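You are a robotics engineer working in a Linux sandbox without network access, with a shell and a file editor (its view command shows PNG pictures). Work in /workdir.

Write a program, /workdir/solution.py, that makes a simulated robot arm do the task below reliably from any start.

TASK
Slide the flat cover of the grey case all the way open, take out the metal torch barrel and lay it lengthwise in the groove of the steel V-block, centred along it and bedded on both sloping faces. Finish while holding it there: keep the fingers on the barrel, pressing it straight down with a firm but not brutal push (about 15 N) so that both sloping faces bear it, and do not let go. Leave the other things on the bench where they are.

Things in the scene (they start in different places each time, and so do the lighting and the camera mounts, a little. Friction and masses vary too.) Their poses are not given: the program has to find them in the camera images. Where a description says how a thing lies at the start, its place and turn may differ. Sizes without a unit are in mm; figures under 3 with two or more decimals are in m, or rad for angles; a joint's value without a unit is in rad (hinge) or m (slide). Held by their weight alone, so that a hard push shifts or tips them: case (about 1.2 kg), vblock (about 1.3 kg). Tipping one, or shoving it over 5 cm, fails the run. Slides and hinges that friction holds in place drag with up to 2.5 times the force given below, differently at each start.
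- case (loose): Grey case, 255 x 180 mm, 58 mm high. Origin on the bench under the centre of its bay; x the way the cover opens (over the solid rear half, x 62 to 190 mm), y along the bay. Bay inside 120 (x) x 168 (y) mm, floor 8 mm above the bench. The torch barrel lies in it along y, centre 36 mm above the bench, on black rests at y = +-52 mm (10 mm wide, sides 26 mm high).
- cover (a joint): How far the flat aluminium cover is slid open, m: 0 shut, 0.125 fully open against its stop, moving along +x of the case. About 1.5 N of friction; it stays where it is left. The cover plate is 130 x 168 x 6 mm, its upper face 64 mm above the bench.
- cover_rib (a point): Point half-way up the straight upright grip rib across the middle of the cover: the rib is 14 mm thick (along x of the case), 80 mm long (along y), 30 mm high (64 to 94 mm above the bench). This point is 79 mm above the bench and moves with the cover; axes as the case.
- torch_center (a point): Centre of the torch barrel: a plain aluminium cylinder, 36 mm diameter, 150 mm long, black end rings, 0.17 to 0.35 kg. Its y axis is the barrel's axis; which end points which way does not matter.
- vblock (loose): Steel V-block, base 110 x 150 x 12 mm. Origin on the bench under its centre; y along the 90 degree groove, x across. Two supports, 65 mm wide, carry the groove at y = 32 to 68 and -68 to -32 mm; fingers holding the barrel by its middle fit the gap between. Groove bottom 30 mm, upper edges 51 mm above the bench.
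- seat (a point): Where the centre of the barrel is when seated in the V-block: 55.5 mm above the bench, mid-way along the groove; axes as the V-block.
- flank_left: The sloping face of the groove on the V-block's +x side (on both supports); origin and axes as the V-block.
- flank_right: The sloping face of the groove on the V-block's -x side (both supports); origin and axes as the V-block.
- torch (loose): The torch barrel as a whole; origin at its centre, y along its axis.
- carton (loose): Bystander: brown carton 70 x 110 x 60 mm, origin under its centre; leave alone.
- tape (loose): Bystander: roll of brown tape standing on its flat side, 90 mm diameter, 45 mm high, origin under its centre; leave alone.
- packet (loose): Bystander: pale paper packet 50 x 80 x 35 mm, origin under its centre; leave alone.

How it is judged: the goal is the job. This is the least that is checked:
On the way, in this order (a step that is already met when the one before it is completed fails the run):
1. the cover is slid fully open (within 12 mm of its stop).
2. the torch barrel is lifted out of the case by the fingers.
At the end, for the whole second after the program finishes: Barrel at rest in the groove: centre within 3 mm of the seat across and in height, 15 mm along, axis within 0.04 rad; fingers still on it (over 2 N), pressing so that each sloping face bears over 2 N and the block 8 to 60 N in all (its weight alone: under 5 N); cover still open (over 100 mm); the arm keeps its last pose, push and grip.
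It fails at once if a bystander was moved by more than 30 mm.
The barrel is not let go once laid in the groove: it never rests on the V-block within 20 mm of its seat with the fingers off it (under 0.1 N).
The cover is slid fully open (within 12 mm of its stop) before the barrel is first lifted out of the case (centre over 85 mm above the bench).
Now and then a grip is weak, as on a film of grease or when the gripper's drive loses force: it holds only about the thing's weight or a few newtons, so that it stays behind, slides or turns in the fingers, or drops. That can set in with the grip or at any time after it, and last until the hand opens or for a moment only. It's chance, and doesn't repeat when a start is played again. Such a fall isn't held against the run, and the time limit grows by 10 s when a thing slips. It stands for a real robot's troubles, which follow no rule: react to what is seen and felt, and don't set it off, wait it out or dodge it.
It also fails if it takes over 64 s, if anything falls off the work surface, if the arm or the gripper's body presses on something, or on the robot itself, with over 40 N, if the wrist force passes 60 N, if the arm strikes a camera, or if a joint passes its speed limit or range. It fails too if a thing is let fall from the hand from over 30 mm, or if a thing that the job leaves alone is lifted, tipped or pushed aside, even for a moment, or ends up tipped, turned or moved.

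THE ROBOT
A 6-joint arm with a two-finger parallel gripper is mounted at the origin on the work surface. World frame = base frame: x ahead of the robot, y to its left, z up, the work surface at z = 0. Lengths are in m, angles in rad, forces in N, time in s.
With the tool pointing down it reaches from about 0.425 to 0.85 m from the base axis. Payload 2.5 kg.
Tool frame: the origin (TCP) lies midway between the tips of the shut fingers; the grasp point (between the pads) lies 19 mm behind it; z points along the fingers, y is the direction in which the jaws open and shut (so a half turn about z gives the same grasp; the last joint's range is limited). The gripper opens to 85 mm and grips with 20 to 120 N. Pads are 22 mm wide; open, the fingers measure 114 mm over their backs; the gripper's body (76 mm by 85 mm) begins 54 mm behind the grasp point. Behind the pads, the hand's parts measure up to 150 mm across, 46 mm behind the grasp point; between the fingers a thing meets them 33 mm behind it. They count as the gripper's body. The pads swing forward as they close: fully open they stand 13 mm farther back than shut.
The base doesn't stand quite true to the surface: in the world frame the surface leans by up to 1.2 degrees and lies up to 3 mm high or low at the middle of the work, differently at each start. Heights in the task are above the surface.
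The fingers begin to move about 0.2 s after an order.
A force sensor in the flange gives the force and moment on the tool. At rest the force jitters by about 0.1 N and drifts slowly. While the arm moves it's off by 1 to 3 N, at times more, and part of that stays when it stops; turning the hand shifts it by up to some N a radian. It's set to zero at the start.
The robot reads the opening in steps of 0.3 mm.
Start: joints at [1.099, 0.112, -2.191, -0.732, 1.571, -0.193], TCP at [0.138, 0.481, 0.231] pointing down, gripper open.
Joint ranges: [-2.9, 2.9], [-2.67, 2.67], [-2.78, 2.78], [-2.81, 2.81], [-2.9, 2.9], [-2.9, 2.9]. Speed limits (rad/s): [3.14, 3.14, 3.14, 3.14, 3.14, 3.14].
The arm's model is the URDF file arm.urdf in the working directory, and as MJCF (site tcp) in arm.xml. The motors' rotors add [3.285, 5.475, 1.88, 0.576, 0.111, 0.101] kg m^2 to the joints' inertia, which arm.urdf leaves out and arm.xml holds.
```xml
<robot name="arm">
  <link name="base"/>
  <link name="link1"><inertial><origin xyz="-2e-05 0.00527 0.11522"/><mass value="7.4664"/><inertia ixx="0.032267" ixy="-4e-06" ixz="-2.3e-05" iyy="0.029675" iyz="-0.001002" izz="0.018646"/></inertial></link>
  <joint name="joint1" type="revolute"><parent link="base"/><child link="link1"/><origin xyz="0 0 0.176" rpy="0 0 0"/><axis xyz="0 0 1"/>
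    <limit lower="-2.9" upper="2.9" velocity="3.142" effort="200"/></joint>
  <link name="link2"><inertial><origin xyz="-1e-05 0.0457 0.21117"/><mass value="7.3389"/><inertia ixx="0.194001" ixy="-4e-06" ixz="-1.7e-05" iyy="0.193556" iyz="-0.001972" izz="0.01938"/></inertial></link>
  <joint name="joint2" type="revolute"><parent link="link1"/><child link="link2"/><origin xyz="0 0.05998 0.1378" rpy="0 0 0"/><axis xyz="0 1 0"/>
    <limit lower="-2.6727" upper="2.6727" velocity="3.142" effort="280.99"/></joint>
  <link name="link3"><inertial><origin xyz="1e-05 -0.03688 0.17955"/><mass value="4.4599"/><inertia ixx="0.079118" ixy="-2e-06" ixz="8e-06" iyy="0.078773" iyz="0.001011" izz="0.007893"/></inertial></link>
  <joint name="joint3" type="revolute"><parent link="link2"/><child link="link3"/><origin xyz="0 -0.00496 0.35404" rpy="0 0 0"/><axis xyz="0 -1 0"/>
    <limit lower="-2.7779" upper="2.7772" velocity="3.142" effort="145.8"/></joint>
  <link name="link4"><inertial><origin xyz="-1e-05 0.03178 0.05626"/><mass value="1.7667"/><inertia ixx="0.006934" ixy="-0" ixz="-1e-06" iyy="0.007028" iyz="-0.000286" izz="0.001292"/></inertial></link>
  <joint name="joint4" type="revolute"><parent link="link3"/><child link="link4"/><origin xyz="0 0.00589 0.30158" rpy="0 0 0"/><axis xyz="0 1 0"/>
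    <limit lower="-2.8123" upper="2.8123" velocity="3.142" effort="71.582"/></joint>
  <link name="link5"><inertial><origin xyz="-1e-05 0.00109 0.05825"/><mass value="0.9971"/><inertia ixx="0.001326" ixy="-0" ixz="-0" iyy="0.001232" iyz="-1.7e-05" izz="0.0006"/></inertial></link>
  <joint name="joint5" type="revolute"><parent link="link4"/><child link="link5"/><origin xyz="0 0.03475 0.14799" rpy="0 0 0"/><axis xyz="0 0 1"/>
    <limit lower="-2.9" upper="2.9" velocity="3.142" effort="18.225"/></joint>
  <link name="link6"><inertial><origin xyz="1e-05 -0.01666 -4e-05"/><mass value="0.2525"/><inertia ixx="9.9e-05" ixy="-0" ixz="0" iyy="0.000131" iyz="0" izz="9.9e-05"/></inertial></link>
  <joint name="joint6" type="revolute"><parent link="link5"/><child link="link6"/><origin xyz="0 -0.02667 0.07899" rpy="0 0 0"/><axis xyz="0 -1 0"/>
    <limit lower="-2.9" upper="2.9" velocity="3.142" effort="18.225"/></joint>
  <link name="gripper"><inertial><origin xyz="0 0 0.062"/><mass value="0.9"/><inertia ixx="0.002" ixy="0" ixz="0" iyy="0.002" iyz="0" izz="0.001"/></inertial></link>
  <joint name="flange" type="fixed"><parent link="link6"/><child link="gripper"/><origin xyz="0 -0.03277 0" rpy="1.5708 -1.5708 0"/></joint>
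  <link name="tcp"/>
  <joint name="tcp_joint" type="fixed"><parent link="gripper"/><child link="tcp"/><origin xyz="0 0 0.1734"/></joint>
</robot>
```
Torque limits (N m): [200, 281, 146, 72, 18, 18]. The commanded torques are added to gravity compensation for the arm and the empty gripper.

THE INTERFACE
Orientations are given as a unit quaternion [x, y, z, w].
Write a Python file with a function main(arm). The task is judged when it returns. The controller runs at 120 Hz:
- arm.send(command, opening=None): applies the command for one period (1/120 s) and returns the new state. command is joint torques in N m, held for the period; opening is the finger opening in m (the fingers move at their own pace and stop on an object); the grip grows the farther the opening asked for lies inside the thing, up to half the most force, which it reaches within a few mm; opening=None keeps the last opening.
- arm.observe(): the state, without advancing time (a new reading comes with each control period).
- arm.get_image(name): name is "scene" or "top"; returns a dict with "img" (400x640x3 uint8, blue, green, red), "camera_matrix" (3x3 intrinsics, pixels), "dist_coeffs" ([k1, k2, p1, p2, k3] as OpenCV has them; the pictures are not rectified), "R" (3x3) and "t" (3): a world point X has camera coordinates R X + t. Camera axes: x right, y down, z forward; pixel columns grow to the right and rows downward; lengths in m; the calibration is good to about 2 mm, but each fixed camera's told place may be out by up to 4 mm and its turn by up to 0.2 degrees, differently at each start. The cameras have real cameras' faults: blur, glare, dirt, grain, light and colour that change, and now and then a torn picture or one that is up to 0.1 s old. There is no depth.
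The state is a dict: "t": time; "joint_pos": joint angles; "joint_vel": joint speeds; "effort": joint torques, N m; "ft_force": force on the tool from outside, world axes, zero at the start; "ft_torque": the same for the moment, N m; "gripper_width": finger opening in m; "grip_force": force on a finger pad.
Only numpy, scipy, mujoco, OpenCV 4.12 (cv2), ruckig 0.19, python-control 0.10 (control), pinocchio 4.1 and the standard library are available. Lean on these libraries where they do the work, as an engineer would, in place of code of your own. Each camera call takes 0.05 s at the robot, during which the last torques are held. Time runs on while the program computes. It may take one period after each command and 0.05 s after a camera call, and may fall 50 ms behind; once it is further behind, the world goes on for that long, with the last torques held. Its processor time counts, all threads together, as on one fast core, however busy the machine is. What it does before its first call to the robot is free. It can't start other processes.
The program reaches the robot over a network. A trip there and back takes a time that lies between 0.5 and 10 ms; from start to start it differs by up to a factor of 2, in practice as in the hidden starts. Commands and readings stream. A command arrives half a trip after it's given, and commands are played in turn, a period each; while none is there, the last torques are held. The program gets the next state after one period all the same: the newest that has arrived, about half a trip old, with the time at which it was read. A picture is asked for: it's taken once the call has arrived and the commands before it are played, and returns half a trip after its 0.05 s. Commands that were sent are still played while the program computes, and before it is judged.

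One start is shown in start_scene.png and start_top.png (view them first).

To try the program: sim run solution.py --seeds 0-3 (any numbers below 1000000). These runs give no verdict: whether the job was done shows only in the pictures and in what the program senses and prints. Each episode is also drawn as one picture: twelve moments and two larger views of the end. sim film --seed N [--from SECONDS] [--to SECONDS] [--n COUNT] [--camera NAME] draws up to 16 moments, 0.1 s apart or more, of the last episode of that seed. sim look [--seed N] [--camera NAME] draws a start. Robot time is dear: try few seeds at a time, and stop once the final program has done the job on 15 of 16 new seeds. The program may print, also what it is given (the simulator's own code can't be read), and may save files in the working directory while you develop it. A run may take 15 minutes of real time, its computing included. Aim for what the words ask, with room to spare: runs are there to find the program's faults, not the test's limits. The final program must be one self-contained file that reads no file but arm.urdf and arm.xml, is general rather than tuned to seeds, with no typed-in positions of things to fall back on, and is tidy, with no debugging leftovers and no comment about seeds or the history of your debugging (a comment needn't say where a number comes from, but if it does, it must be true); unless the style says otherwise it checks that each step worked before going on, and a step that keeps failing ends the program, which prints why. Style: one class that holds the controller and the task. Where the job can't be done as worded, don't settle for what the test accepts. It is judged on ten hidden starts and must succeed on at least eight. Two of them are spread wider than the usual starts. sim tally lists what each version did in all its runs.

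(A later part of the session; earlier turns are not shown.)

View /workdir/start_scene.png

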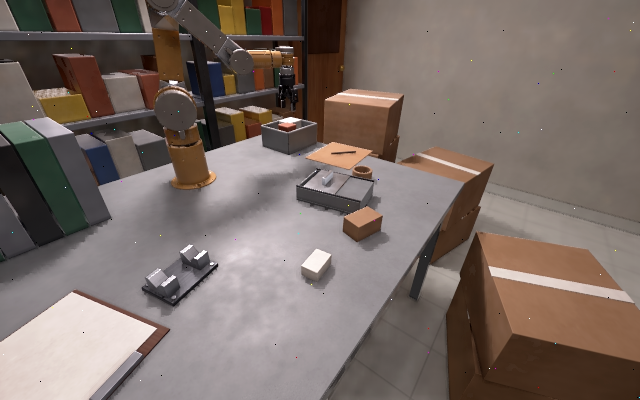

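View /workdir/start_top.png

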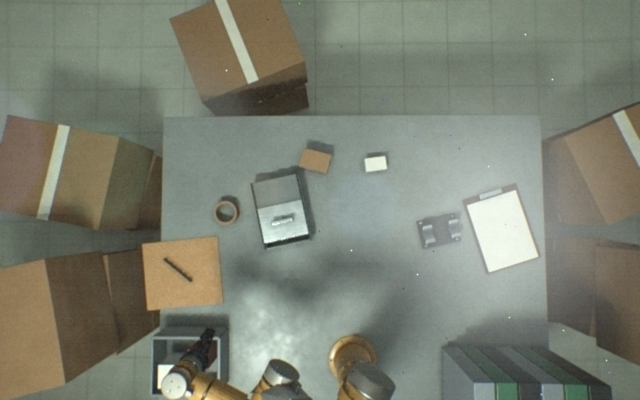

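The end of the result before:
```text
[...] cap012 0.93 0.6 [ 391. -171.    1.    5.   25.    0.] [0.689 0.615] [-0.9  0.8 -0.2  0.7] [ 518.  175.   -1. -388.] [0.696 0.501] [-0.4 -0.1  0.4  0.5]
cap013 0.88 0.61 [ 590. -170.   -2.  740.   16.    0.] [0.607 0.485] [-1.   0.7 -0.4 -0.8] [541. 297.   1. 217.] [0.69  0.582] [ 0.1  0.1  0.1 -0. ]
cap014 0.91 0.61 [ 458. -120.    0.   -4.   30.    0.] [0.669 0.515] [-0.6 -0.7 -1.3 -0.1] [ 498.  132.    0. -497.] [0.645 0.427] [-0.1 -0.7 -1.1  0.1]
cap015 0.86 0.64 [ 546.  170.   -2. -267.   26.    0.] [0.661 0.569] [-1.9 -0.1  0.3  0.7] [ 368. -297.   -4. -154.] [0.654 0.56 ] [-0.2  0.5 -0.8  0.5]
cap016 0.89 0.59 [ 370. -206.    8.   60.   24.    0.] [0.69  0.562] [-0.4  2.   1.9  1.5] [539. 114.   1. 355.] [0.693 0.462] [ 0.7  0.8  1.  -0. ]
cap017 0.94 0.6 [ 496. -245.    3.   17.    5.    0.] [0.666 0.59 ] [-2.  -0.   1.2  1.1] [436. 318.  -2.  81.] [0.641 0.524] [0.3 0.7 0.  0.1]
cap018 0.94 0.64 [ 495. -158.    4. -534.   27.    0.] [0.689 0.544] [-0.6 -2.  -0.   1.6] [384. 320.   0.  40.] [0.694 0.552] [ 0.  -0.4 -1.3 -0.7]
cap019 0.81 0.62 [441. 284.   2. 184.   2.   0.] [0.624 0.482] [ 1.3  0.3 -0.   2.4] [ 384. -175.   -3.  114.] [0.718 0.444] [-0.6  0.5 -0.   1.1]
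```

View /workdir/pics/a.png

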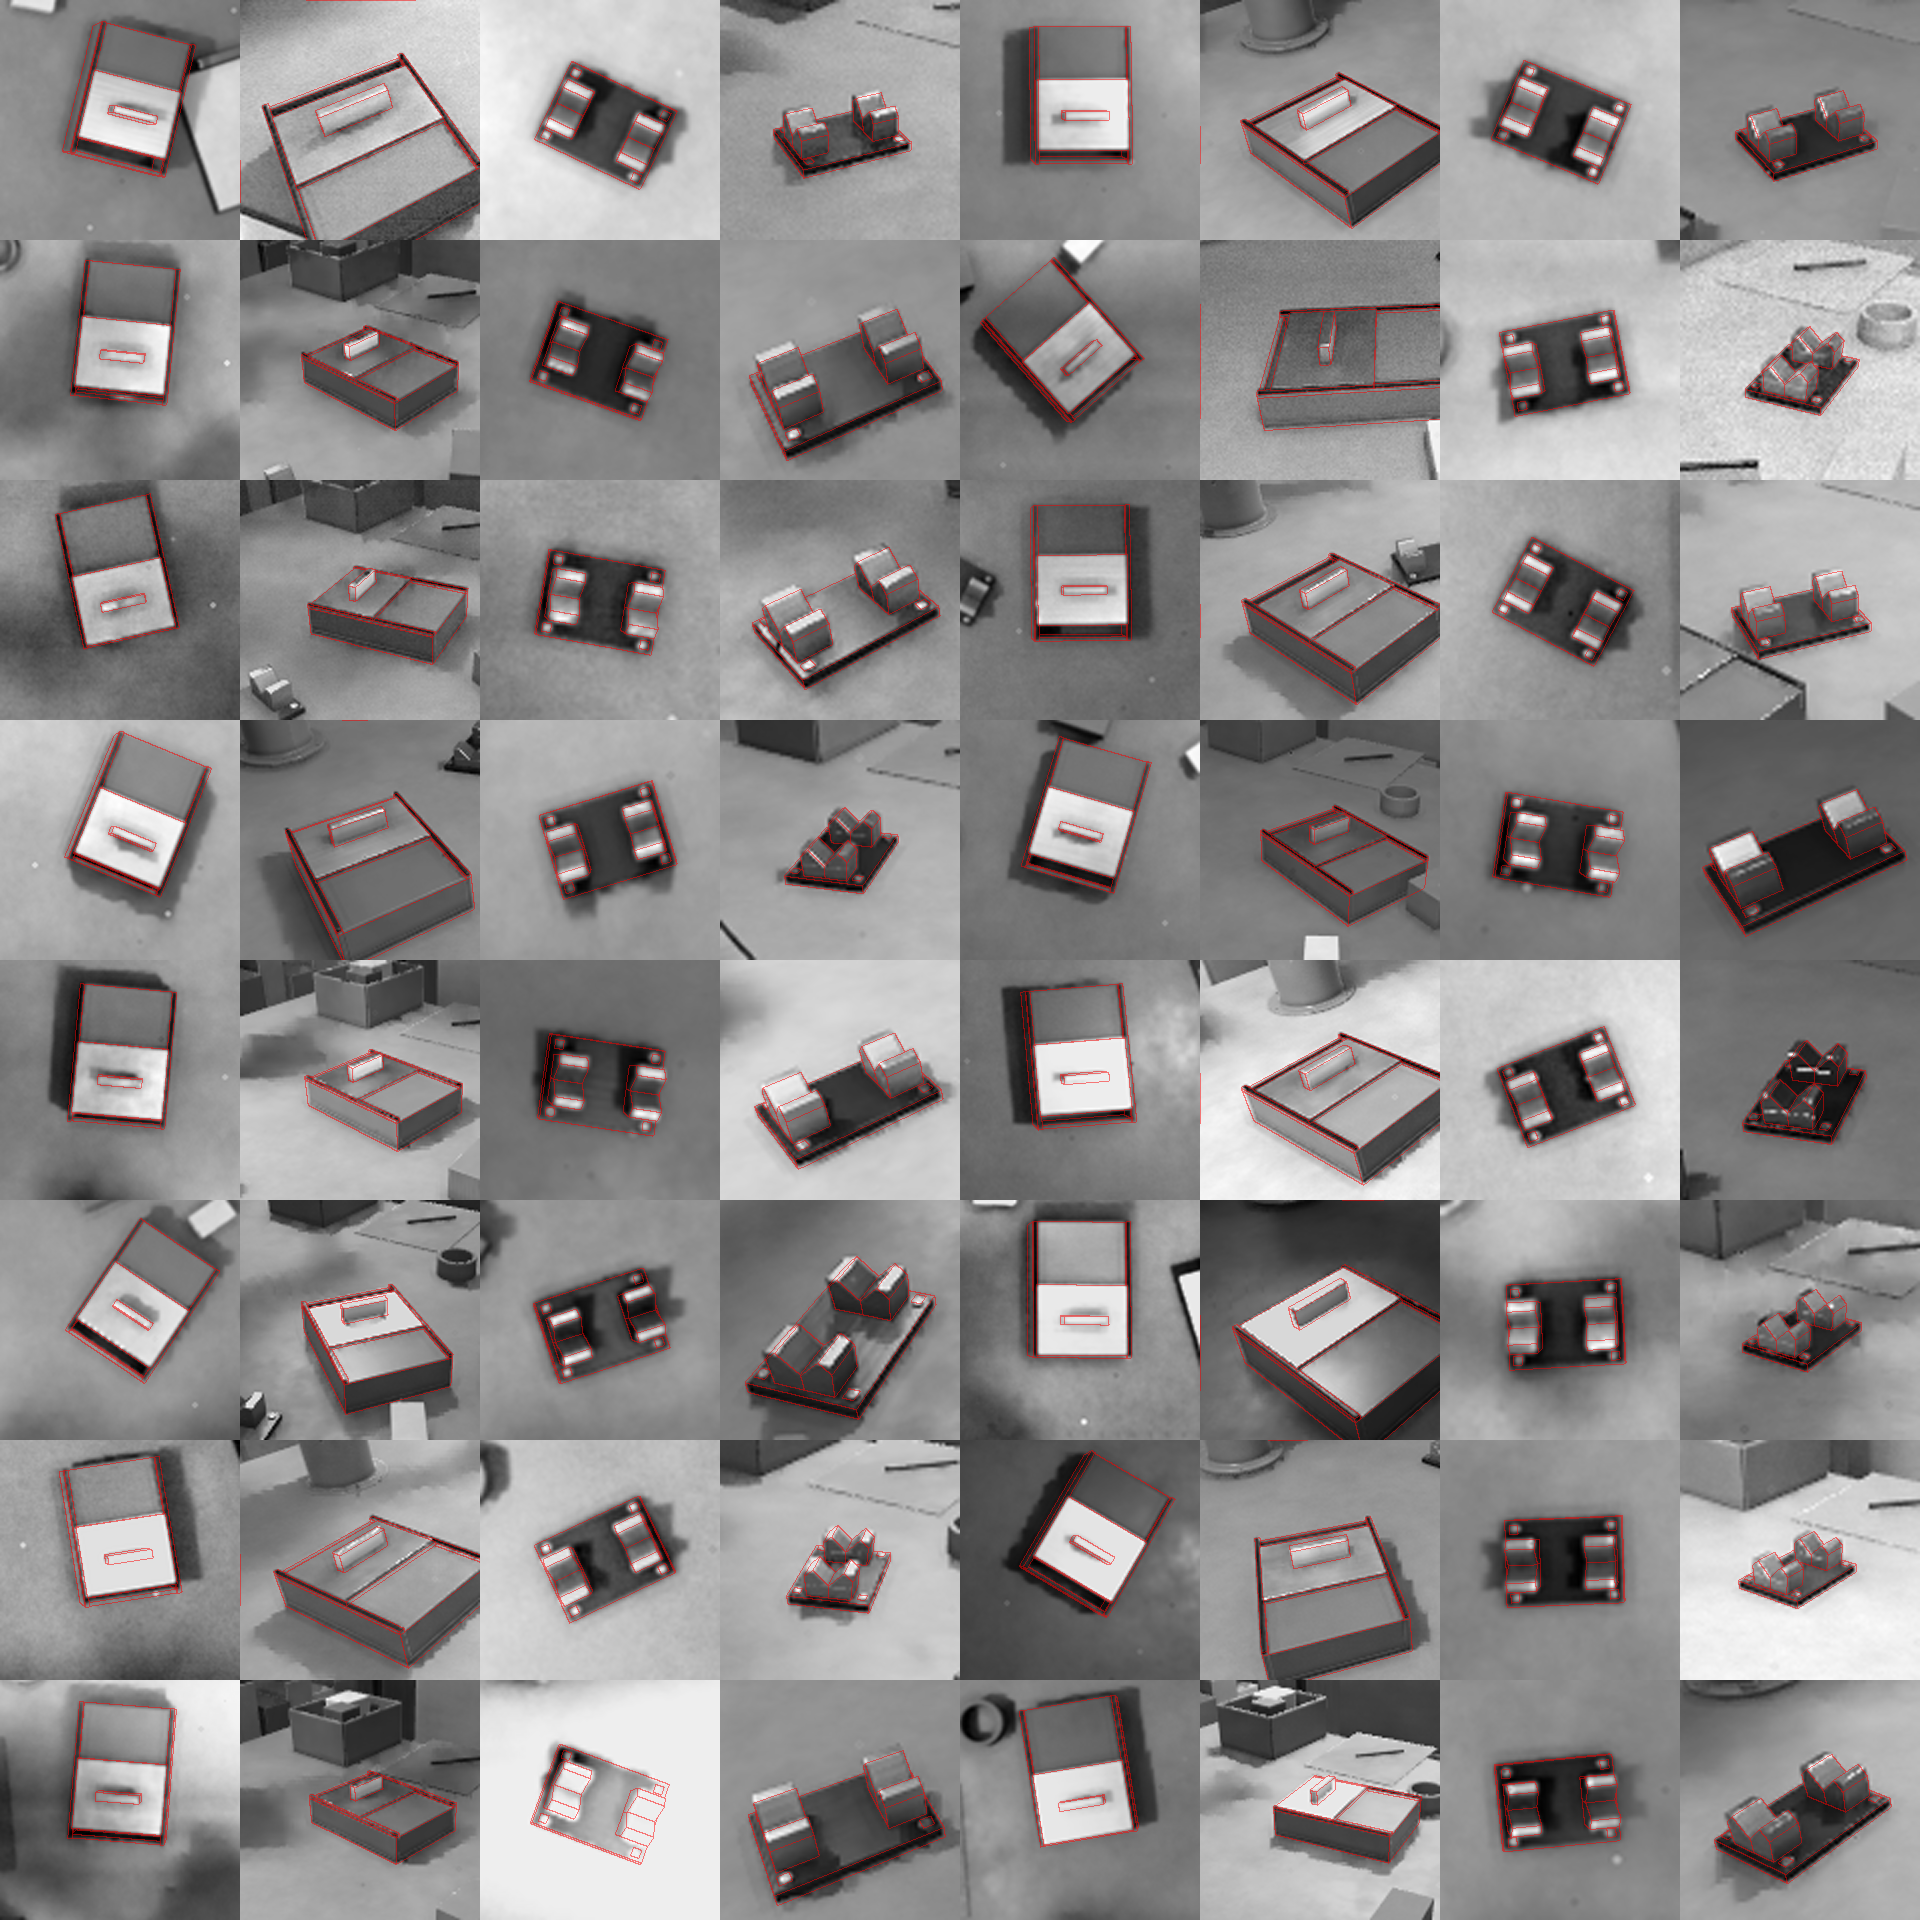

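```bash
cd /workdir; python - <<'E'
s=open('dev/vision.py').read()
s=s.replace('''    columns = []
    for step in np.diag(steps):
''','''    slopes = np.column_stack([-s[mask] for s in np.gradient(band(paint(labels, greys)))[::-1]])
    middle = p[:3] + 30 * MM * UP
    flow = (project(view, middle + MM * np.eye(3)) - project(view, middle)) / MM
    columns = [slopes @ flow.T]
    for step in np.diag(steps)[3:]:
''').replace('''    columns += [-slope[mask] for slope in np.gradient(band(paint(labels, greys)))[::-1]]
    jac = np.column_stack(columns)
''','''    jac = np.column_stack(columns + [slopes])
''')
s=s[:s.index('def likeness')]+'''def best_fit(views, shape, guesses, spread):
    """Rough fits from all guesses, and a fine one from the best of them."""
    rough = [fit(views, shape, guess, spread, (2.5, 2, 1.5, 1.2)) for guess in guesses]
    return fit(views, shape, max(rough, key=lambda r: r[1].sum())[0], spread)


def likeness(views, shape, p):
    """Quick score of a guess."""
    return sum(compare(view, shape, np.array(p), None, np.zeros(2), 2, 2)[2] for view in views)


def find_case(views, floor=0.0):
    guesses = []
    for _, x, y, yaw in search(views, CASE_EDGES, 2):
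        for way in (yaw, yaw + np.pi):
            origin = np.array([x, y, floor]) - turn(way)[:, 0] * CASE_MIDDLE
            guesses.append(max((np.r_[origin, way, ajar * MM, 0] for ajar in range(4, 65, 12)),
                               key=lambda g: likeness(views, case_shape, g)))
    return best_fit(views, case_shape, guesses, [0.02, 0.02, 0.003, 0.1, 0.02, 0.001])


def find_vblock(views, floor=0.0):
    guesses = [np.array([x, y, floor, yaw]) for _, x, y, yaw in search(views, VBLOCK_EDGES, 3)]
    return best_fit(views, vblock_shape, guesses, [0.02, 0.02, 0.003, 0.1])
'''
s=s.replace("blurs=(2, 2, 1.2, 1.2, 0.7, 0.5, 0.5, 0.5)","blurs=(1.5, 1.2, 1.2, 0.7, 0.5, 0.5, 0.5)")
open('dev/vision.py','w').write(s)
E
python dev/tv.py
```

```text
cap000 1.12 0.61 [493. 255.  -1. -27.  22.   0.] [0.631 0.434] [-0.2 -0.2 -0.3  0.1] [ 450. -181.   -2. -449.] [0.677 0.493] [-0.   0.2  0.1  0.2]
cap001 1.09 0.62 [ 562. -191.   -5.   23.    0.    0.] [0.697 0.478] [-0.6  0.2 -0.1  0.6] [489. 317.  -2. -90.] [0.546 0.404] [-0.2  0.2  0.1  0.6]
cap002 1.32 0.64 [ 494. -223.   -4. -289.    4.    0.] [0.575 0.519] [0.1 0.6 0.4 0.5] [ 483.  281.   -3. -341.] [0.696 0.518] [-0.2  0.2  0.1  0.5]
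cap003 1.21 0.68 [ 444.   95.    3. -262.   28.    0.] [0.634 0.469] [ 0.  -0.7 -0.5 -0.9] [ 485. -213.    2.  230.] [0.68 0.39] [-0.5 -0.8 -0.7 -0.5]
cap004 1.26 0.65 [ 490. -328.   -5. -267.   30.    0.] [0.685 0.479] [-0.5  0.2 -0.1  0.4] [ 463.  160.   -2. -458.] [0.677 0.396] [-0.2  0.  -0.1  0.3]
cap005 0.94 0.67 [414. 204.   1. -85.  18.   0.] [0.671 0.444] [-0.1 -0.5 -0.6 -0.6] [ 569. -194.    2. -331.] [0.643 0.371] [-0.4 -0.8 -0.6 -0.4]
cap006 1.09 0.61 [423. 152.   0. 225.   4.   0.] [0.647 0.419] [ 0.2  0.1  0.2 -0.2] [ 476. -183.    1. -168.] [0.653 0.377] [ 0.4  0.   0.2 -0.3]
cap007 1.1 0.68 [ 462. -161.    0. -367.   12.    0.] [0.677 0.474] [ 0.2 -0.1  0.  -0.3] [401. 208.   2. 325.] [0.616 0.604] [ 0.2 -0.2 -0.1 -0.6]
cap008 1.26 0.65 [387. 173.  -3. -66.  16.   0.] [0.666 0.443] [-0.1  0.3  0.2  0.5] [ 385. -250.   -2. -126.] [0.626 0.484] [0.8 0.9 1.  0.5]
cap009 1.18 0.64 [ 539.  120.    0. -565.   29.    0.] [0.66  0.548] [ 0.5  0.4  0.6 -0.2] [ 554. -209.    1.  339.] [0.65  0.371] [ 0.7  0.2  0.4 -0.3]
cap010 1.19 0.68 [ 376. -197.    0.  126.   16.    0.] [0.591 0.409] [ 0.1 -0.1  0.  -0.2] [479. 257.   2. 416.] [0.627 0.493] [-0.3 -0.8 -0.9 -0.7]
cap011 0.97 0.66 [341. 285.  -2. -83.  18.   0.] [0.665 0.418] [-0.2 -0.  -0.2  0.2] [ 541. -237.   -3. -365.] [0.487 0.294] [-0.3  0.1 -0.1  0.3]
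cap012 1.03 0.7 [ 388. -170.   -3.    4.   24.    0.] [0.679 0.611] [-0.3  0.1 -0.1  0.4] [ 519.  176.   -2. -387.] [0.694 0.503] [-0.1  0.2  0.1  0.3]
cap013 1.25 0.7 [ 587. -167.   -2.  740.   15.    0.] [0.609 0.471] [-0.4 -0.1 -0.2  0.2] [541. 297.   0. 218.] [0.689 0.584] [ 0.1  0.1  0.1 -0.2]
cap014 1.24 0.64 [ 458. -121.   -1.   -3.   30.    0.] [0.666 0.516] [-0.8 -0.8 -1.  -0.2] [ 498.  131.    0. -497.] [0.648 0.425] [-0.6 -0.7 -0.9 -0.1]
cap015 1.21 0.67 [ 547.  175.   -4. -268.   26.    0.] [0.668 0.566] [-0.6 -0.1 -0.4  0.7] [ 367. -298.   -5. -153.] [0.653 0.561] [-0.5  0.2 -0.1  0.5]
cap016 1.1 0.64 [ 366. -203.   -2.   59.   23.    0.] [0.682 0.554] [1.2 0.8 1.2 0.1] [539. 114.   0. 355.] [0.692 0.461] [ 0.8  0.8  1.  -0.2]
cap017 1.09 0.65 [ 497. -241.   -3.   17.    4.    0.] [0.657 0.59 ] [-0.4 -0.1 -0.2  0.2] [435. 317.  -1.  81.] [0.643 0.525] [0.1 0.3 0.4 0.2]
cap018 1.27 0.65 [ 498. -159.    0. -536.   28.    0.] [0.691 0.559] [-0.6 -0.8 -0.8 -0.4] [383. 318.   1.  40.] [0.693 0.551] [-0.3 -0.7 -0.9 -0.5]
cap019 1.13 0.7 [441. 280.  -4. 185.   2.   0.] [0.629 0.479] [-0.   0.5  0.4  0.7] [ 383. -175.   -5.  114.] [0.72  0.445] [-0.4  0.3  0.   0.7]
```

```bash
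cd /workdir; cat > dev/t2.py <<'E'
exec(open('dev/tv.py').read().split("if __name__")[0])
ims=[]
for f in sorted(glob.glob('data/cap*'))[1:3]:
    V=load(f)
    c,sc=find_case(V); s1=fit.shift; b,sb=find_vblock(V); s2=fit.shift
    ims.append(np.hstack([overlay(V[i],case_shape(c),s1[2*i:2*i+2],480,60) for i in (0,1)]+[overlay(V[i],vblock_shape(b),s2[2*i:2*i+2],480,30) for i in (0,1)]))
    for k in range(4):
        b,sb=fit(V,vblock_shape,b,[0.02, 0.02, 0.003, 0.1]); c,sc=fit(V,case_shape,c,[0.02, 0.02, 0.003, 0.1,.02,.001]); print(b,sb,c,sc)
cv2.imwrite('pics/a.png',np.vstack(ims))
E
python dev/t2.py
```

View /workdir/pics/a.png

```text
[ 0.489  0.317 -0.002 -0.089] [0.549 0.402] [ 0.563 -0.19  -0.005  0.024  0.     0.   ] [0.698 0.477]
[ 0.489  0.318 -0.003 -0.089] [0.551 0.403] [ 0.562 -0.19  -0.006  0.024  0.     0.   ] [0.699 0.48 ]
[ 0.489  0.318 -0.004 -0.089] [0.55  0.404] [ 0.562 -0.19  -0.006  0.024  0.     0.   ] [0.699 0.48 ]
[ 0.489  0.318 -0.004 -0.089] [0.552 0.403] [ 0.562 -0.19  -0.007  0.024  0.     0.   ] [0.697 0.484]
[ 0.483  0.282 -0.003 -0.34 ] [0.694 0.518] [ 0.495 -0.222 -0.005 -0.29   0.005  0.   ] [0.576 0.522]
[ 0.483  0.282 -0.004 -0.34 ] [0.697 0.519] [ 0.494 -0.222 -0.005 -0.29   0.005  0.   ] [0.577 0.52 ]
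[ 0.483  0.282 -0.004 -0.341] [0.693 0.519] [ 0.494 -0.222 -0.006 -0.289  0.005  0.   ] [0.578 0.521]
[ 0.483  0.282 -0.005 -0.34 ] [0.696 0.518] [ 0.494 -0.222 -0.006 -0.289  0.005  0.   ] [0.577 0.52 ]
```

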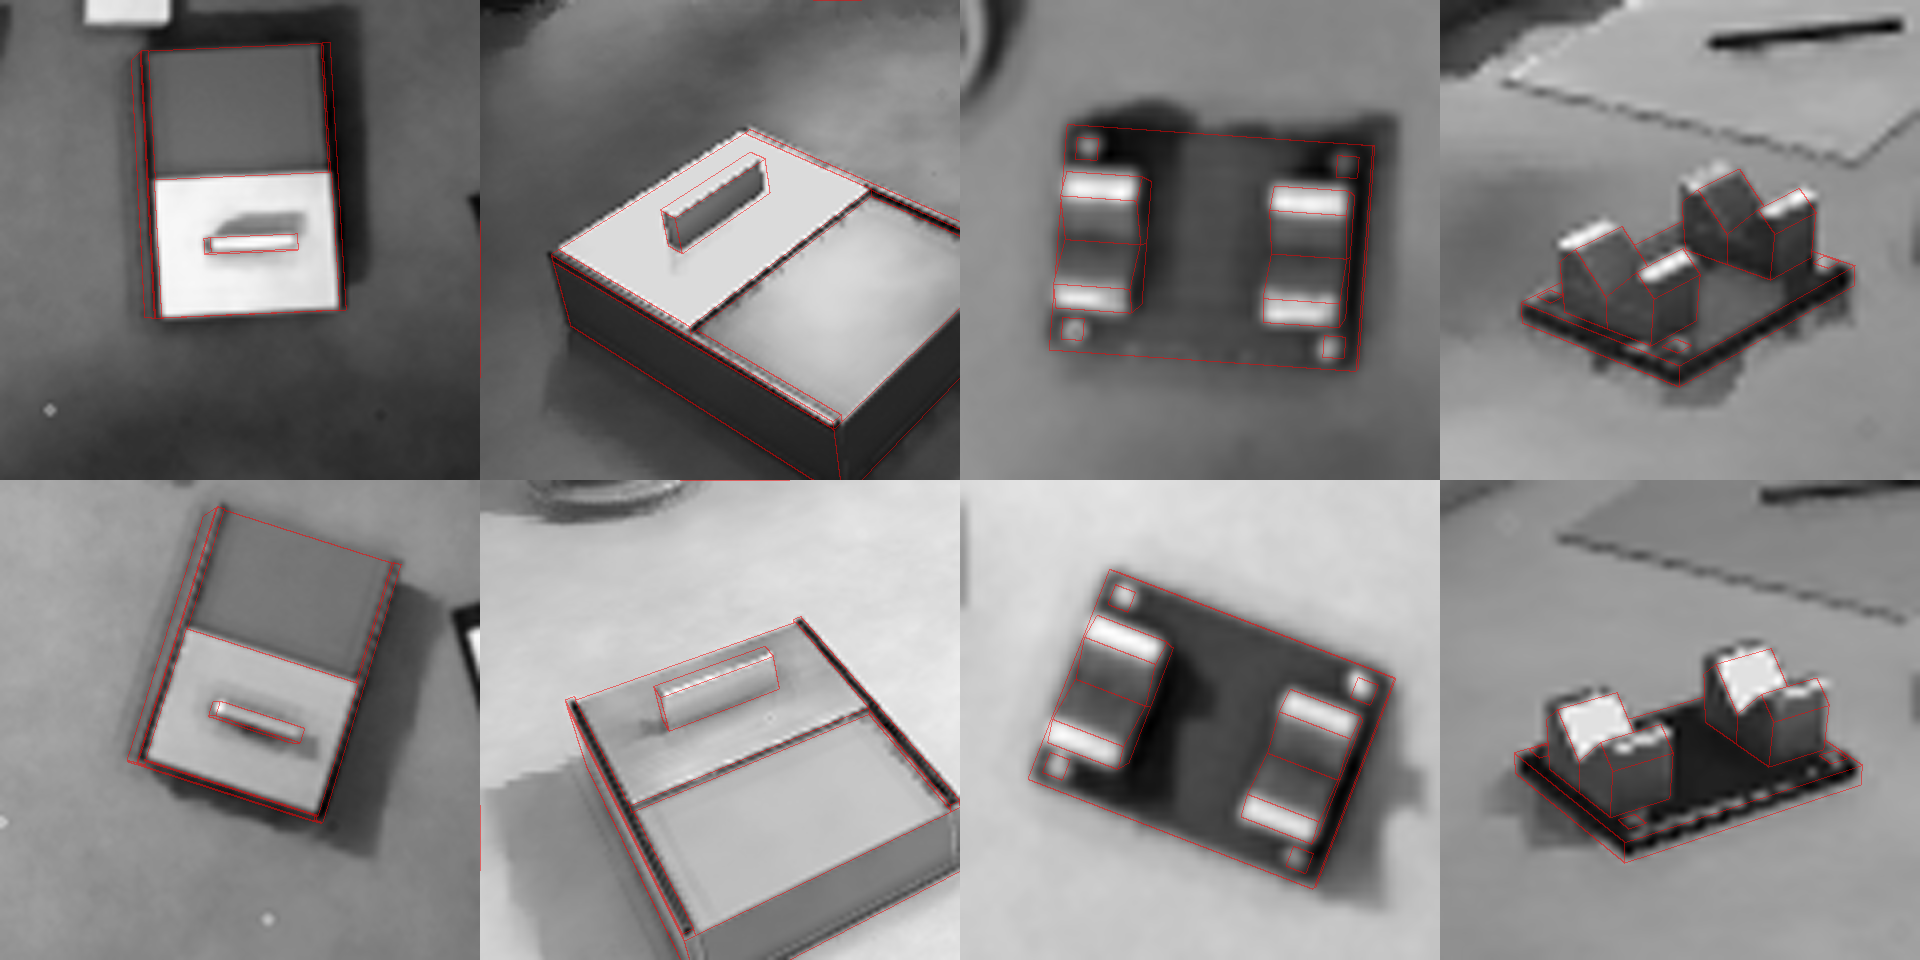

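```bash
cd /workdir; cat > dev/t3.py <<'E'
exec(open('dev/tv.py').read().split("if __name__")[0])
D=[]
for f in sorted(glob.glob('data/cap*'))[4:]:
    V=load(f); D.append((V,find_case(V)[0],find_vblock(V)[0]))
def ev(shape,k,sp):
    return np.mean([fit(d[0],shape,d[k],sp,(.5,.5,.5))[1] for d in D],0)
for xb,xo,zo,xr,zr in [(30,32.5,40,21,51),(32.5,32.5,51,21,51),(32.5,32.5,45,21,51),(28,32.5,45,24,54),(28,32.5,43,23,53),(26,32.5,40,21,51),(32.5,32.5,40,21,51),(28,32.5,48,21,51)]:
    h=[(0,12),(xb,12),(xo,zo),(xr,zr),(0,30)]; H=(h,[(-x,z) for x,z in h[::-1]])
    VBLOCK = solid([box(-55, 55, -75, 75, 0, 12)],[box(x - 5, x + 5, y - 5, y + 5, 12, 15, skip=(0, 1, 2, 3, 5)) for x in (-44, 44) for y in (-64, 64)],[prism(half, y - 18, y + 18) for half in H for y in (-50, 50)])
    print((xb,xo,zo,xr,zr),ev(vblock_shape,2,[.02,.02,.003,.1]))
for y0,y1,z0,z1 in [(84,90,58,64),(85,90,58,64),(86,90,58,64),(84,90,58,66),(85,90,58,62),(85,89,58,66)]:
    SHELL = solid([box(-65, 190, -90, 90, 0, 58, skip=(4,))],[box(x0, x1, -90, 90, 58, 58.01, skip=(0, 1, 2, 3, 5)) for x0, x1 in ((-65, -60), (60, 190))],[box(-65, 190, a,b, z0, z1) for a,b in ((y0,y1),(-y1,-y0))])
    print((y0,y1,z0,z1),ev(case_shape,1,[.02,.02,.003,.1,.02,.001]))
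E
python dev/t3.py
cat > dev/ident.py <<'E'
import numpy as np, pinocchio as pin, pickle
def main(arm):
    m=pin.buildModelFromUrdf('arm.urdf'); m.armature[:]=[3.285, 5.475, 1.88, 0.576, 0.111, 0.101]; d=m.createData()
    s=arm.observe(); q0=s['joint_pos'].copy(); L=[]; I=np.zeros(6); dt=1/120
    A=np.array([-.5,.15,.2,.2,.3,.6]); w=18
    for k in range(840):
        t=k*dt
        if t<3: T=3; a=1; 
        else: T=3; a=.04 if t<6 else 0
        ph=2*np.pi*t/T
        qr=q0+a*A*(1-np.cos(ph))/2; vr=a*A*np.sin(ph)*np.pi/T; ar=a*A*np.cos(ph)*2*(np.pi/T)**2
        e=qr-s['joint_pos']; I+=e*dt
        tau=pin.rnea(m,d,s['joint_pos'],vr,ar+w*w*e+1.6*w*(vr-s['joint_vel'])+w*w*3*I)-pin.computeGeneralizedGravity(m,d,s['joint_pos'])
        s=arm.send(tau,opening=.085 if t<1 else (0 if t<3 else .05)); L.append(dict(s,tau=tau,qr=qr,vr=vr,tk=t))
    pickle.dump(L,open('data/ident%d.pkl'%int(abs(L[0]['effort'][0])*1000),'wb'))
E
sim run dev/ident.py --seeds 4-5; ls data/ident*; python -c "import matplotlib; print(matplotlib.__version__)"
```

```text
(30, 32.5, 40, 21, 51) [0.65  0.464]
(32.5, 32.5, 51, 21, 51) [0.653 0.53 ]
(32.5, 32.5, 45, 21, 51) [0.657 0.506]
(28, 32.5, 45, 24, 54) [0.59  0.476]
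(28, 32.5, 43, 23, 53) [0.613 0.471]
(26, 32.5, 40, 21, 51) [0.649 0.464]
(32.5, 32.5, 40, 21, 51) [0.655 0.462]
(28, 32.5, 48, 21, 51) [0.649 0.527]
(84, 90, 58, 64) [0.659 0.498]
(85, 90, 58, 64) [0.655 0.499]
(86, 90, 58, 64) [0.649 0.503]
(84, 90, 58, 66) [0.659 0.484]
(85, 90, 58, 62) [0.657 0.506]
(85, 89, 58, 66) [0.655 0.494]
seed 4: ran (8.31 s)
  peaks (forces smoothed over 0.04 s; joint_speed as a share of its limit): {'wrist_N': 1.26, 'joint_speed': 0.2}
seed 5: ran (8.31 s)
  peaks (forces smoothed over 0.04 s; joint_speed as a share of its limit): {'wrist_N': 1.24, 'joint_speed': 0.2}
seed 4 drawn, picture: /workdir/pics/film_22_4.png
seed 5 drawn, picture: /workdir/pics/film_22_5.png
2 run
data/ident33.pkl
data/ident335.pkl
3.11.2
```

```bash
cd /workdir; sed -i 's/(30, 12), (32.5, 40), (21, 51)/(32.5, 12), (32.5, 50), (21, 51)/; s/\[(-30, 12), (0, 12), (0, 30), (-21, 51), (-32.5, 40)\]/[(-32.5, 12), (0, 12), (0, 30), (-21, 51), (-32.5, 50)]/' dev/vision.py; cat > dev/p1.py <<'E'
import pickle,glob,numpy as np,pinocchio as pin,matplotlib.pyplot as P
m=pin.buildModelFromUrdf('arm.urdf'); m.armature[:]=[3.285, 5.475, 1.88, 0.576, 0.111, 0.101]; d=m.createData()
from scipy.signal import savgol_filter as sg
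f,ax=P.subplots(4,6,figsize=(20,13))
for fn in glob.glob('data/ident*'):
    L=pickle.load(open(fn,'rb')); g=lambda k:np.array([l[k] for l in L])
    q,v,t=g('joint_pos'),g('joint_vel'),g('t'); a=sg(v,15,2,deriv=1,delta=1/120,axis=0)
    print(np.unique((t-g('tk')).round(4),return_counts=True))
    r=g('tau')-np.array([pin.rnea(m,d,*x)-pin.computeGeneralizedGravity(m,d,x[0]) for x in zip(q,v,a)])
    for j in range(6):
        ax[0,j].plot(v[:,j],r[:,j],'.',ms=2); ax[1,j].plot(t,1e3*(g('qr')-q)[:,j]); ax[2,j].plot(t,r[:,j])
    ax[3,0].plot(t,g('ft_force')); ax[3,1].plot(t,g('ft_torque')); ax[3,2].plot(t,g('gripper_width')); ax[3,3].plot(t,g('grip_force')); ax[3,4].plot(t,v[:,1]-np.gradient(q[:,1],t))
P.tight_layout();P.savefig('pics/a.png',dpi=90)
E
python dev/p1.py
```

View /workdir/pics/a.png

```text
(array([0.0083, 0.0084]), array([560, 280]))
(array([0.0083, 0.0084]), array([560, 280]))
```

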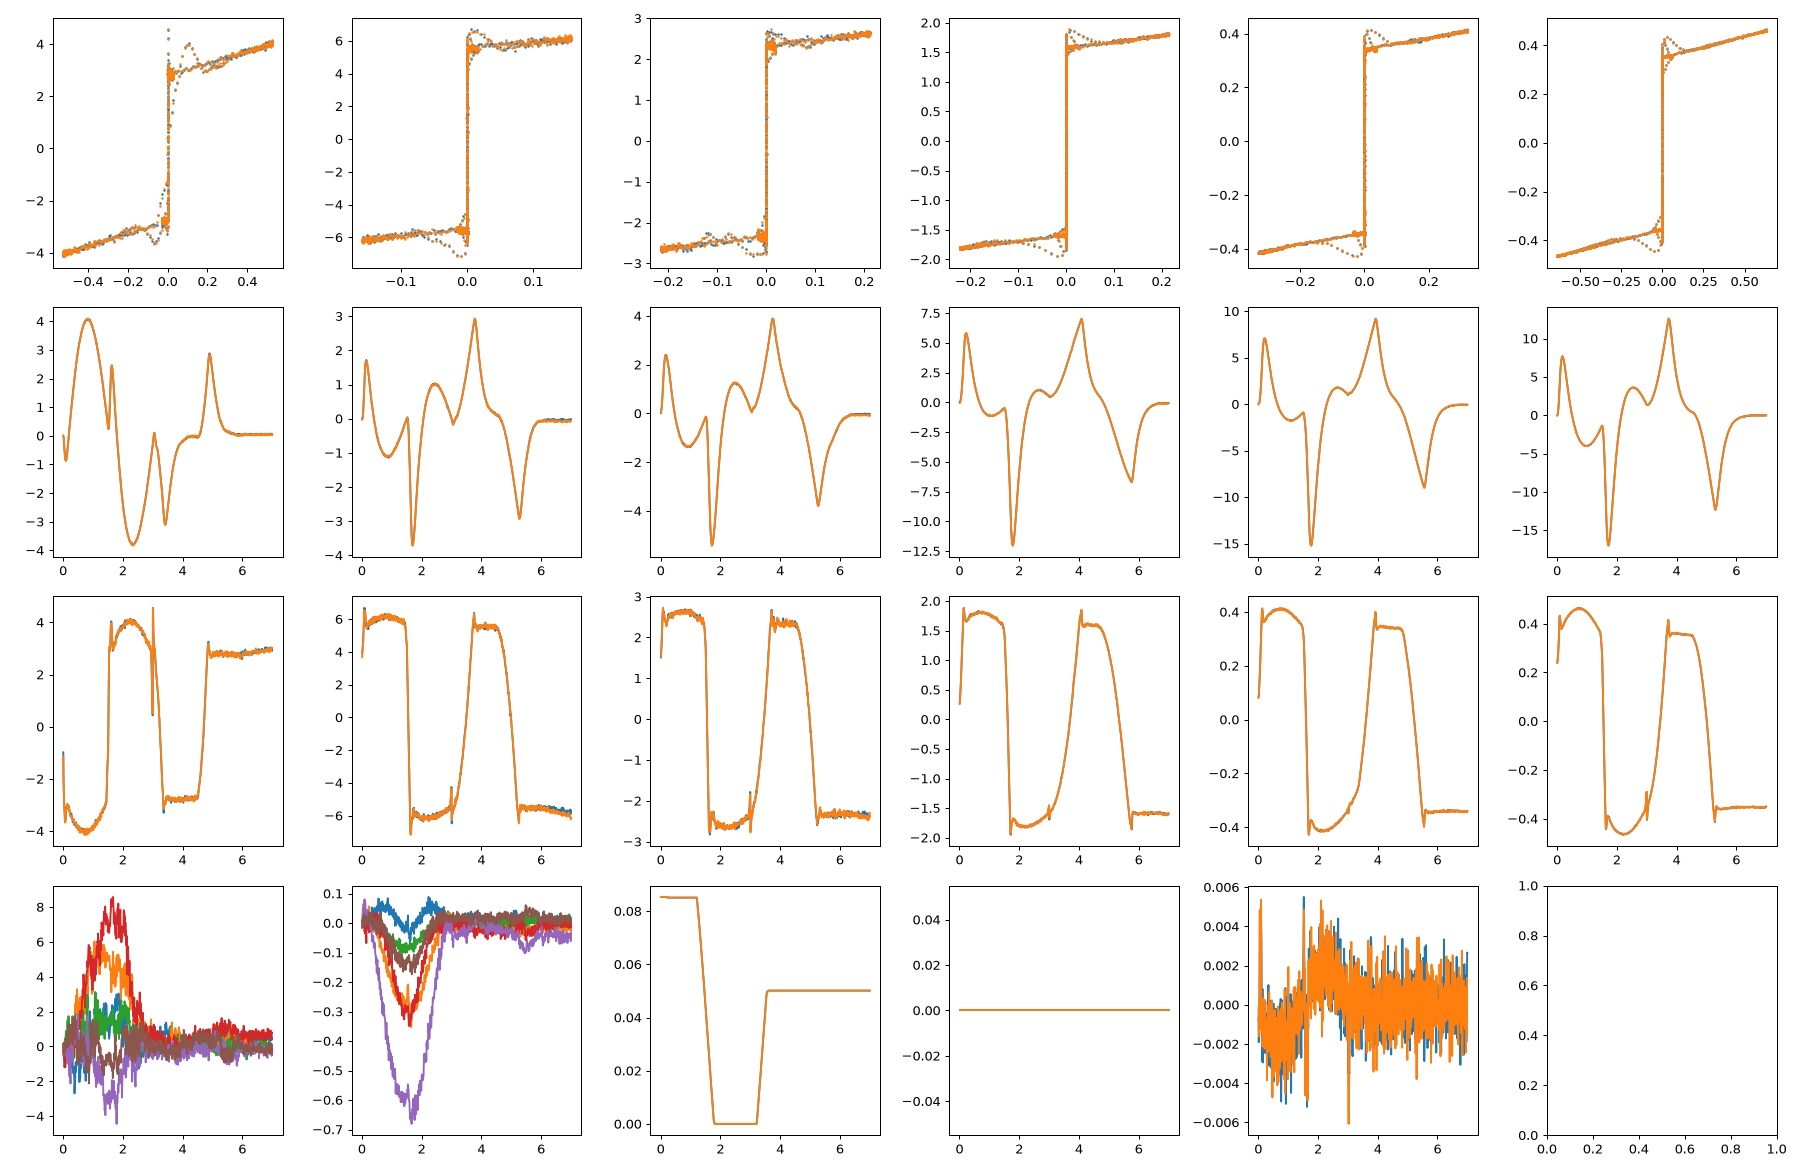

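```bash
cd /workdir; cat > dev/task.py <<'E'


# ---------------------------------------------------------------- controller and task

class TorchJob:
    """Drives the arm through the job.

    A pose is (x, y, z, yaw, tilt) of the grasp point. At yaw 0 the jaws close along x and a
    held barrel lies along y; tilt turns the hand about the jaws' axis.
    """

    ROTORS = np.array([3.285, 5.475, 1.88, 0.576, 0.111, 0.101])
    COULOMB = np.array([2.75, 5.5, 2.3, 1.58, 0.34, 0.35])   # joint friction, measured
    VISCOUS = np.array([2.4, 3.8, 1.6, 1.1, 0.23, 0.18])
    TORQUE_LIMIT = 0.8 * np.array([200, 281, 146, 72, 18, 18])
    STIFFNESS, DAMPING = 25.0 ** 2, 40.0                      # per unit of inertia
    DOWN = np.array([[0.0, 1, 0], [1, 0, 0], [0, 0, -1]])
    TIP = 19 * MM           # shut fingertips ahead of the grasp point
    FLANGE = 154.4 * MM     # force sensor behind the grasp point
    TRAVEL_HEIGHT = 0.145
    PUSH = 15.0
    BARREL_WEIGHT = 2.5

    def __init__(self, arm):
        self.arm = arm
        self.model = pin.buildModelFromUrdf("arm.urdf")
        self.model.armature[:] = self.ROTORS
        tcp = self.model.frames[self.model.getFrameId("tcp")]
        self.hand = self.model.addFrame(pin.Frame(
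            "grasp", tcp.parentJoint, tcp.placement * pin.SE3(np.eye(3), -self.TIP * UP),
            pin.FrameType.OP_FRAME))
        self.data = self.model.createData()
        self.state = arm.observe()
        self.opening = self.state["gripper_width"]
        self.bench = self.find_level()
        self.model.jointPlacements[1] = self.bench.inverse() * self.model.jointPlacements[1]
        self.q_ref = self.state["joint_pos"].copy()
        self.v_ref = np.zeros(6)
        self.goal = self.pose()
        self.home = self.goal.copy()
        self.home_wrist = self.q_ref[5]
        self.push = 0.0
        self.raw_wrench = np.zeros(6)
        self.zero_wrench = np.zeros(6)
        self.floor = 0.0
        self.case = self.vblock = None

    # ------------------------------------------------------------ control

    def find_level(self):
        """The bench frame, from the direction of gravity that the holding torques reveal."""
        states = [self.arm.send(np.zeros(6)) for _ in range(20)][5:]
        self.state = states[-1]
        columns = []
        for axis in np.eye(3):
            self.model.gravity.linear = axis
            columns.append(pin.computeGeneralizedGravity(
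                self.model, self.data, self.state["joint_pos"]).copy())
        self.model.gravity.linear = np.zeros(3)     # the robot compensates gravity itself
        effort = np.mean([s["effort"] for s in states], axis=0)
        gravity = np.linalg.lstsq(np.column_stack(columns), effort, rcond=None)[0]
        rot = Rotation.align_vectors([-gravity], [UP])[0].as_matrix()
        return pin.SE3(rot, UP * rot[0, 2] * np.mean(REACH))

    def placement(self, q):
        pin.framesForwardKinematics(self.model, self.data, q)
        return self.data.oMf[self.hand]

    def jacobian(self, q):
        return pin.computeFrameJacobian(self.model, self.data, q, self.hand, pin.LOCAL_WORLD_ALIGNED)

    def pose(self):
        """The measured pose."""
        hand = self.placement(self.state["joint_pos"])
        tilt, _, yaw = pin.rpy.matrixToRpy(hand.rotation @ self.DOWN.T)
        return np.r_[hand.translation, yaw, tilt]

    def joints_for(self, pose, rounds=2):
        q, rot = self.q_ref.copy(), turn(*pose[3:]) @ self.DOWN
        for _ in range(rounds):
            hand = self.placement(q)
            error = np.r_[pose[:3] - hand.translation, pin.log3(rot @ hand.rotation.T)]
            q += np.clip(np.linalg.solve(self.jacobian(q), error), -0.3, 0.3)
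        return q

    def send(self, torque):
        self.state = self.arm.send(np.clip(torque, -self.TORQUE_LIMIT, self.TORQUE_LIMIT), self.opening)
        wrench = np.array([self.state["ft_force"], self.state["ft_torque"]]) @ self.bench.rotation
        self.raw_wrench += 0.25 * (wrench.ravel() - self.raw_wrench)

    def push_torque(self):
        return -self.push * self.jacobian(self.state["joint_pos"])[2]

    def step(self):
        """One period of computed-torque control towards self.goal."""
        q, v = self.state["joint_pos"], self.state["joint_vel"]
        q_next = self.joints_for(self.goal)
        v_next = (q_next - self.q_ref) / DT
        if abs(v_next).max() > 2.8 or (abs(q_next) > self.model.upperPositionLimit - 0.03).any():
            raise RuntimeError("the move lies beyond the arm's reach")
        error = self.q_ref - q
        accel = (np.clip((v_next - self.v_ref) / DT, -15, 15)
                 + self.STIFFNESS * error + self.DAMPING * (self.v_ref - v))
        friction = 0.9 * self.COULOMB * np.tanh((v_next + 4 * error) / 0.004) + self.VISCOUS * v_next
        torque = pin.rnea(self.model, self.data, q, v_next, accel) + friction
        self.q_ref, self.v_ref = q_next, v_next
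        self.send(torque + self.push_torque())

    def wait(self, seconds):
        for _ in range(round(seconds / DT)):
            self.step()

    def tare(self):
        self.wait(0.15)
        readings = []
        for _ in range(18):
            self.step()
            readings.append(self.raw_wrench.copy())
        self.zero_wrench = np.mean(readings, axis=0)

    def wrench(self):
        """Force and moment about the grasp point since the last tare, in the hand's level axes."""
        force, moment = (self.raw_wrench - self.zero_wrench).reshape(2, 3) @ turn(self.goal[3])
        return force, moment + np.cross(self.FLANGE * UP, force)

    def move(self, target, speed, stop=None, arc=False):
        """Move in a line, or in an arc about the base. Brakes and returns False once stop() holds."""
        def polar(p):
            return np.r_[np.hypot(p[0], p[1]), np.arctan2(p[1], p[0]), p[2:]]

        start, end = (polar(p) if arc else np.array(p) for p in (self.goal, target))
        scale = [1, start[0] if arc else 1, 1, 0.3, 0.3]
        length = max(np.linalg.norm((end - start) * scale), 0.1 * MM)
        timing, given, result = Ruckig(1, DT), InputParameter(1), OutputParameter(1)
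        given.target_position, given.max_velocity = [length], [speed]
        given.max_acceleration, given.max_jerk = [1.5], [12.0]
        free, status = True, Result.Working
        while status == Result.Working:
            if free and stop is not None and stop():
                free = False
                given.control_interface = ControlInterface.Velocity
                given.max_acceleration, given.max_jerk = [3.0], [200.0]
            status = timing.update(given, result)
            result.pass_to_input(given)
            p = start + (end - start) * result.new_position[0] / length
            self.goal = np.r_[p[0] * np.cos(p[1]), p[0] * np.sin(p[1]), p[2:]] if arc else p
            self.step()
        return free

    def move_to_height(self, height, speed, stop=None):
        return self.move(np.r_[self.goal[:2], self.floor + height, self.goal[3:]], speed, stop)

    def above(self, place, yaw):
        """Travel pose over a place, with the half turn of the hand that needs least wrist motion."""
        def twist(x, y, angle):
            return angle - np.arctan2(y, x)

        now, home = twist(*self.goal[[0, 1, 3]]), twist(*self.home[[0, 1, 3]])
        options = [a for a in yaw + np.pi * np.arange(-3, 4) if abs(twist(*place[:2], a) - home) < 2.3]
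        yaw = min(options, key=lambda a: abs(twist(*place[:2], a) - now))
        return np.r_[place[:2], self.floor + self.TRAVEL_HEIGHT, yaw, 0.0]

    def feels(self, limit):
        return lambda: np.linalg.norm(self.wrench()[0]) > limit

    def yield_step(self, load=None):
        """One period of giving way to side forces and moments, while bearing down with load."""
        def beyond(value, band):
            return value - np.clip(value, -band, band)

        force, moment = self.wrench()
        speed = np.clip(1.5 * MM * beyond(force, 0.5), -15 * MM, 15 * MM)
        speed[2] = 0.0 if load is None else np.clip(1.0 * MM * (force[2] - load), -12 * MM, 12 * MM)
        spin = np.clip([0.08 * beyond(moment[2], 0.04), 0.06 * beyond(moment[0], 0.15)], -0.1, 0.1)
        self.goal = self.goal + DT * np.r_[turn(self.goal[3]) @ speed, spin]
        self.step()

    def set_opening(self, opening):
        self.opening = opening
        for _ in range(round(1.2 / DT)):
            if abs(self.state["gripper_width"] - opening) < 1.5 * MM:
                return
            self.step()

    def tip_reach(self):
        """How far the fingertips stand ahead of the grasp point: they swing back as they open."""
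        return self.TIP - 13 * MM * (max(self.state["gripper_width"], 0) / 0.085) ** 2.7

    def report(self, text):
        print(f"{self.state['t']:5.1f} s  {text}")

    # ------------------------------------------------------------ looking

    def look(self):
        """Pictures from both cameras. The joints' friction holds the arm meanwhile."""
        self.wait(0.1)
        for _ in range(3):
            self.send(np.zeros(6))
        shots = [[self.arm.get_image(name) for name in ("top", "scene")] for _ in range(5)]
        return [make_view(series, self.bench) for series in zip(*shots)]

    def withdraw(self):
        """Straight up, then out of the cameras' way."""
        self.move_to_height(self.TRAVEL_HEIGHT, 0.25)
        self.move(self.home, 0.8, arc=True)

    def survey(self):
        for _ in range(3):
            views = self.look()
            self.case, case_share = find_case(views)
            self.vblock, vblock_share = find_vblock(views)
            self.report(f"case {self.case.round(4)} {case_share.round(2)} vblock {self.vblock.round(4)} {vblock_share.round(2)}")
            if min(case_share.mean(), vblock_share.mean()) > 0.3:
                self.floor = (self.case[2] + self.vblock[2]) / 2
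                return
        raise RuntimeError("the case or the V-block cannot be made out in the pictures")

    def review_case(self, views, opening):
        guesses = [np.r_[self.case[:2], self.floor, self.case[3], opening - less * MM, 0]
                   for less in (0, 15, 40, 70, 100)]
        guess = max(guesses, key=lambda g: likeness(views, case_shape, g))
        self.case, share = fit(views, case_shape, guess, [0.01, 0.01, 0.0005, 0.05, 0.02, 0.01])
        self.report(f"case {self.case.round(4)} {share.round(2)}")

    # ------------------------------------------------------------ the job

    def push_cover(self):
        """Straddle the rib, feel the cover's height, and push the rib until the stop is felt."""
        along = turn(self.case[3])[:, 0]
        self.opening = 44 * MM
        self.move(self.above(self.case[:3] + along * self.case[4], self.case[3]), 0.8, arc=True)
        self.set_opening(self.opening)
        self.tare()
        clear = self.move_to_height(COVER_TOP + self.tip_reach() + 9 * MM, 0.08, self.feels(8))
        self.tare()
        if not clear or self.move_to_height(COVER_TOP + self.tip_reach() - 10 * MM, 0.015, self.feels(4)):
            self.report("the cover is not at the height where it was seen")
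            return
        self.floor = self.pose()[2] - self.tip_reach() - COVER_TOP
        self.report(f"floor {self.floor:.4f}")
        self.move_to_height(COVER_TOP + self.tip_reach() + 6 * MM, 0.05)
        self.tare()

        def drag():
            return -(turn(self.goal[3]) @ self.wrench()[0]) @ along

        slack = (self.state["gripper_width"] - RIB_THICKNESS) / 2
        heading = np.r_[along, 0, 0]
        end = self.goal + heading * (COVER_TRAVEL - self.case[4] + slack)
        drags = []

        def sliding_jams():
            drags.append(drag())
            return drags[-1] > 9

        self.move(self.goal + heading * (slack + 4 * MM), 0.03, self.feels(9))
        if self.move(end - heading * 12 * MM, 0.07, sliding_jams):
            limit = np.median(drags) + 2.5
            felt = not self.move(end + heading * 7 * MM, 0.015, lambda: drag() > limit)
            self.report(f"drag {np.median(drags):.1f} felt {felt} at {(self.pose() - end)[:3] @ along:.4f}")
        self.move(self.goal - heading * slack / 2, 0.08)

    def open_cover(self):
        for _ in range(3):
            self.push_cover()
            self.withdraw()
            self.review_case(self.look(), COVER_TRAVEL)
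            if self.case[4] > COVER_TRAVEL - 5 * MM:
                return
        raise RuntimeError("the cover does not open fully")

    def holding(self):
        return abs(self.state["gripper_width"] - 2 * BARREL_RADIUS) < 3 * MM

    def grasp(self, centre, yaw):
        self.opening = 60 * MM
        self.move(self.above(centre, yaw), 0.8, arc=True)
        self.set_opening(self.opening)
        self.tare()
        if not self.move_to_height(centre[2] - self.floor - 1 * MM, 0.1, self.feels(10)):
            return False
        self.opening = 50 * MM
        self.tare()
        while self.opening > 28 * MM:
            self.opening -= 25 * MM * DT
            self.yield_step()
        self.opening = 0.0
        for _ in range(round(0.4 / DT)):
            self.yield_step()
        self.report(f"grasp {(self.pose()[:3] - centre) @ turn(yaw)} {self.state['gripper_width']} {self.state['grip_force']}")
        return self.holding()

    def seat(self):
        self.move_to_height(SEAT_HEIGHT + 14 * MM, 0.1)
        self.tare()
        for _ in range(round(4 / DT)):
            self.yield_step(self.PUSH + self.BARREL_WEIGHT)
        self.report(f"seat {(self.pose()[:3] - self.vblock[:3]) @ turn(self.vblock[3])} {self.pose()[2]-self.floor} {self.pose()[3:]} {self.wrench()}")
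        self.push = self.PUSH
        for _ in range(120):
            self.send(self.push_torque())
        self.report(f"seat {self.wrench()}")

    def run(self):
        self.survey()
        self.open_cover()
        rot = turn(self.case[3])
        self.grasp(self.case[:3] + rot @ [0, self.case[5], REST_HEIGHT], self.case[3])
        self.move_to_height(self.TRAVEL_HEIGHT, 0.15)
        self.move(self.above(self.vblock, self.vblock[3]), 0.4, arc=True)
        self.look()
        self.seat()


def main(arm):
    try:
        TorchJob(arm).run()
    except RuntimeError as reason:
        print(f"stopped: {reason}")
E
sed -i 's/from ruckig import .*/from ruckig import ControlInterface, InputParameter, OutputParameter, Result, Ruckig/' dev/head.py
cat > dev/log.py <<'E'

_main = main
def main(arm):
    import pickle, os
    L = []; I = []; J = []
    class A:
        def observe(s): return arm.observe()
        def get_image(s, n):
            r = arm.get_image(n); I.append((len(L), n, r)); return r
        def send(s, c, opening=None):
            r = arm.send(c, opening); j = J[0]
            L.append((r, c, opening, getattr(j, 'goal', None), getattr(j, 'q_ref', None), getattr(j, 'zero_wrench', None))); return r
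    init = TorchJob.__init__
    def i2(s, a): J.append(s); init(s, a)
    TorchJob.__init__ = i2
    try: _main(A())
    finally:
        name = 'data/run%03d_%d.pkl' % (len([f for f in os.listdir('data') if f.startswith('run')]), int(I[0][2]['t'][0]*1e7))
        print(name)
        pickle.dump(dict(L=L, I=I, bench=J[0].bench.homogeneous, floor=J[0].floor, case=J[0].case, vblock=J[0].vblock), open(name, 'wb'))
E
cat > dev/build.sh <<'E'
cd /workdir; cat dev/head.py dev/vision.py dev/task.py | grep -v 'fit.shift' > solution.py; cat solution.py dev/log.py > dev/logged.py
E
sh dev/build.sh; sim run dev/logged.py --seeds 5
```

```text
seed 5: stopped at 25.36 s: joint 5 passed its speed limit (25.36 s, 1.72 s of it while the program computed)
  peaks (forces smoothed over 0.04 s; joint_speed as a share of its limit): {'wrist_N': 32.59, 'joint_speed': 1.14}
  printed:
      0.3 s  case [ 0.491  -0.3276 -0.0042 -0.2667  0.03    0.    ] [0.68 0.48] vblock [ 0.4639  0.1603 -0.0019 -0.4623] [0.67 0.5 ]
      6.7 s  floor -0.0028
     10.6 s  drag 3.6 felt False at 0.0068
     14.3 s  case [ 0.4899 -0.3273 -0.0028 -0.2692  0.1267 -0.0041] [0.43 0.4 ]
     20.6 s  grasp [ 0.00033779 -0.00039146 -0.00065415] 0.0043690000000000005 61.00705146789551
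    data/run000_1170664.pkl
seed 5 drawn, picture: /workdir/pics/film_23_5.png
1 run
```

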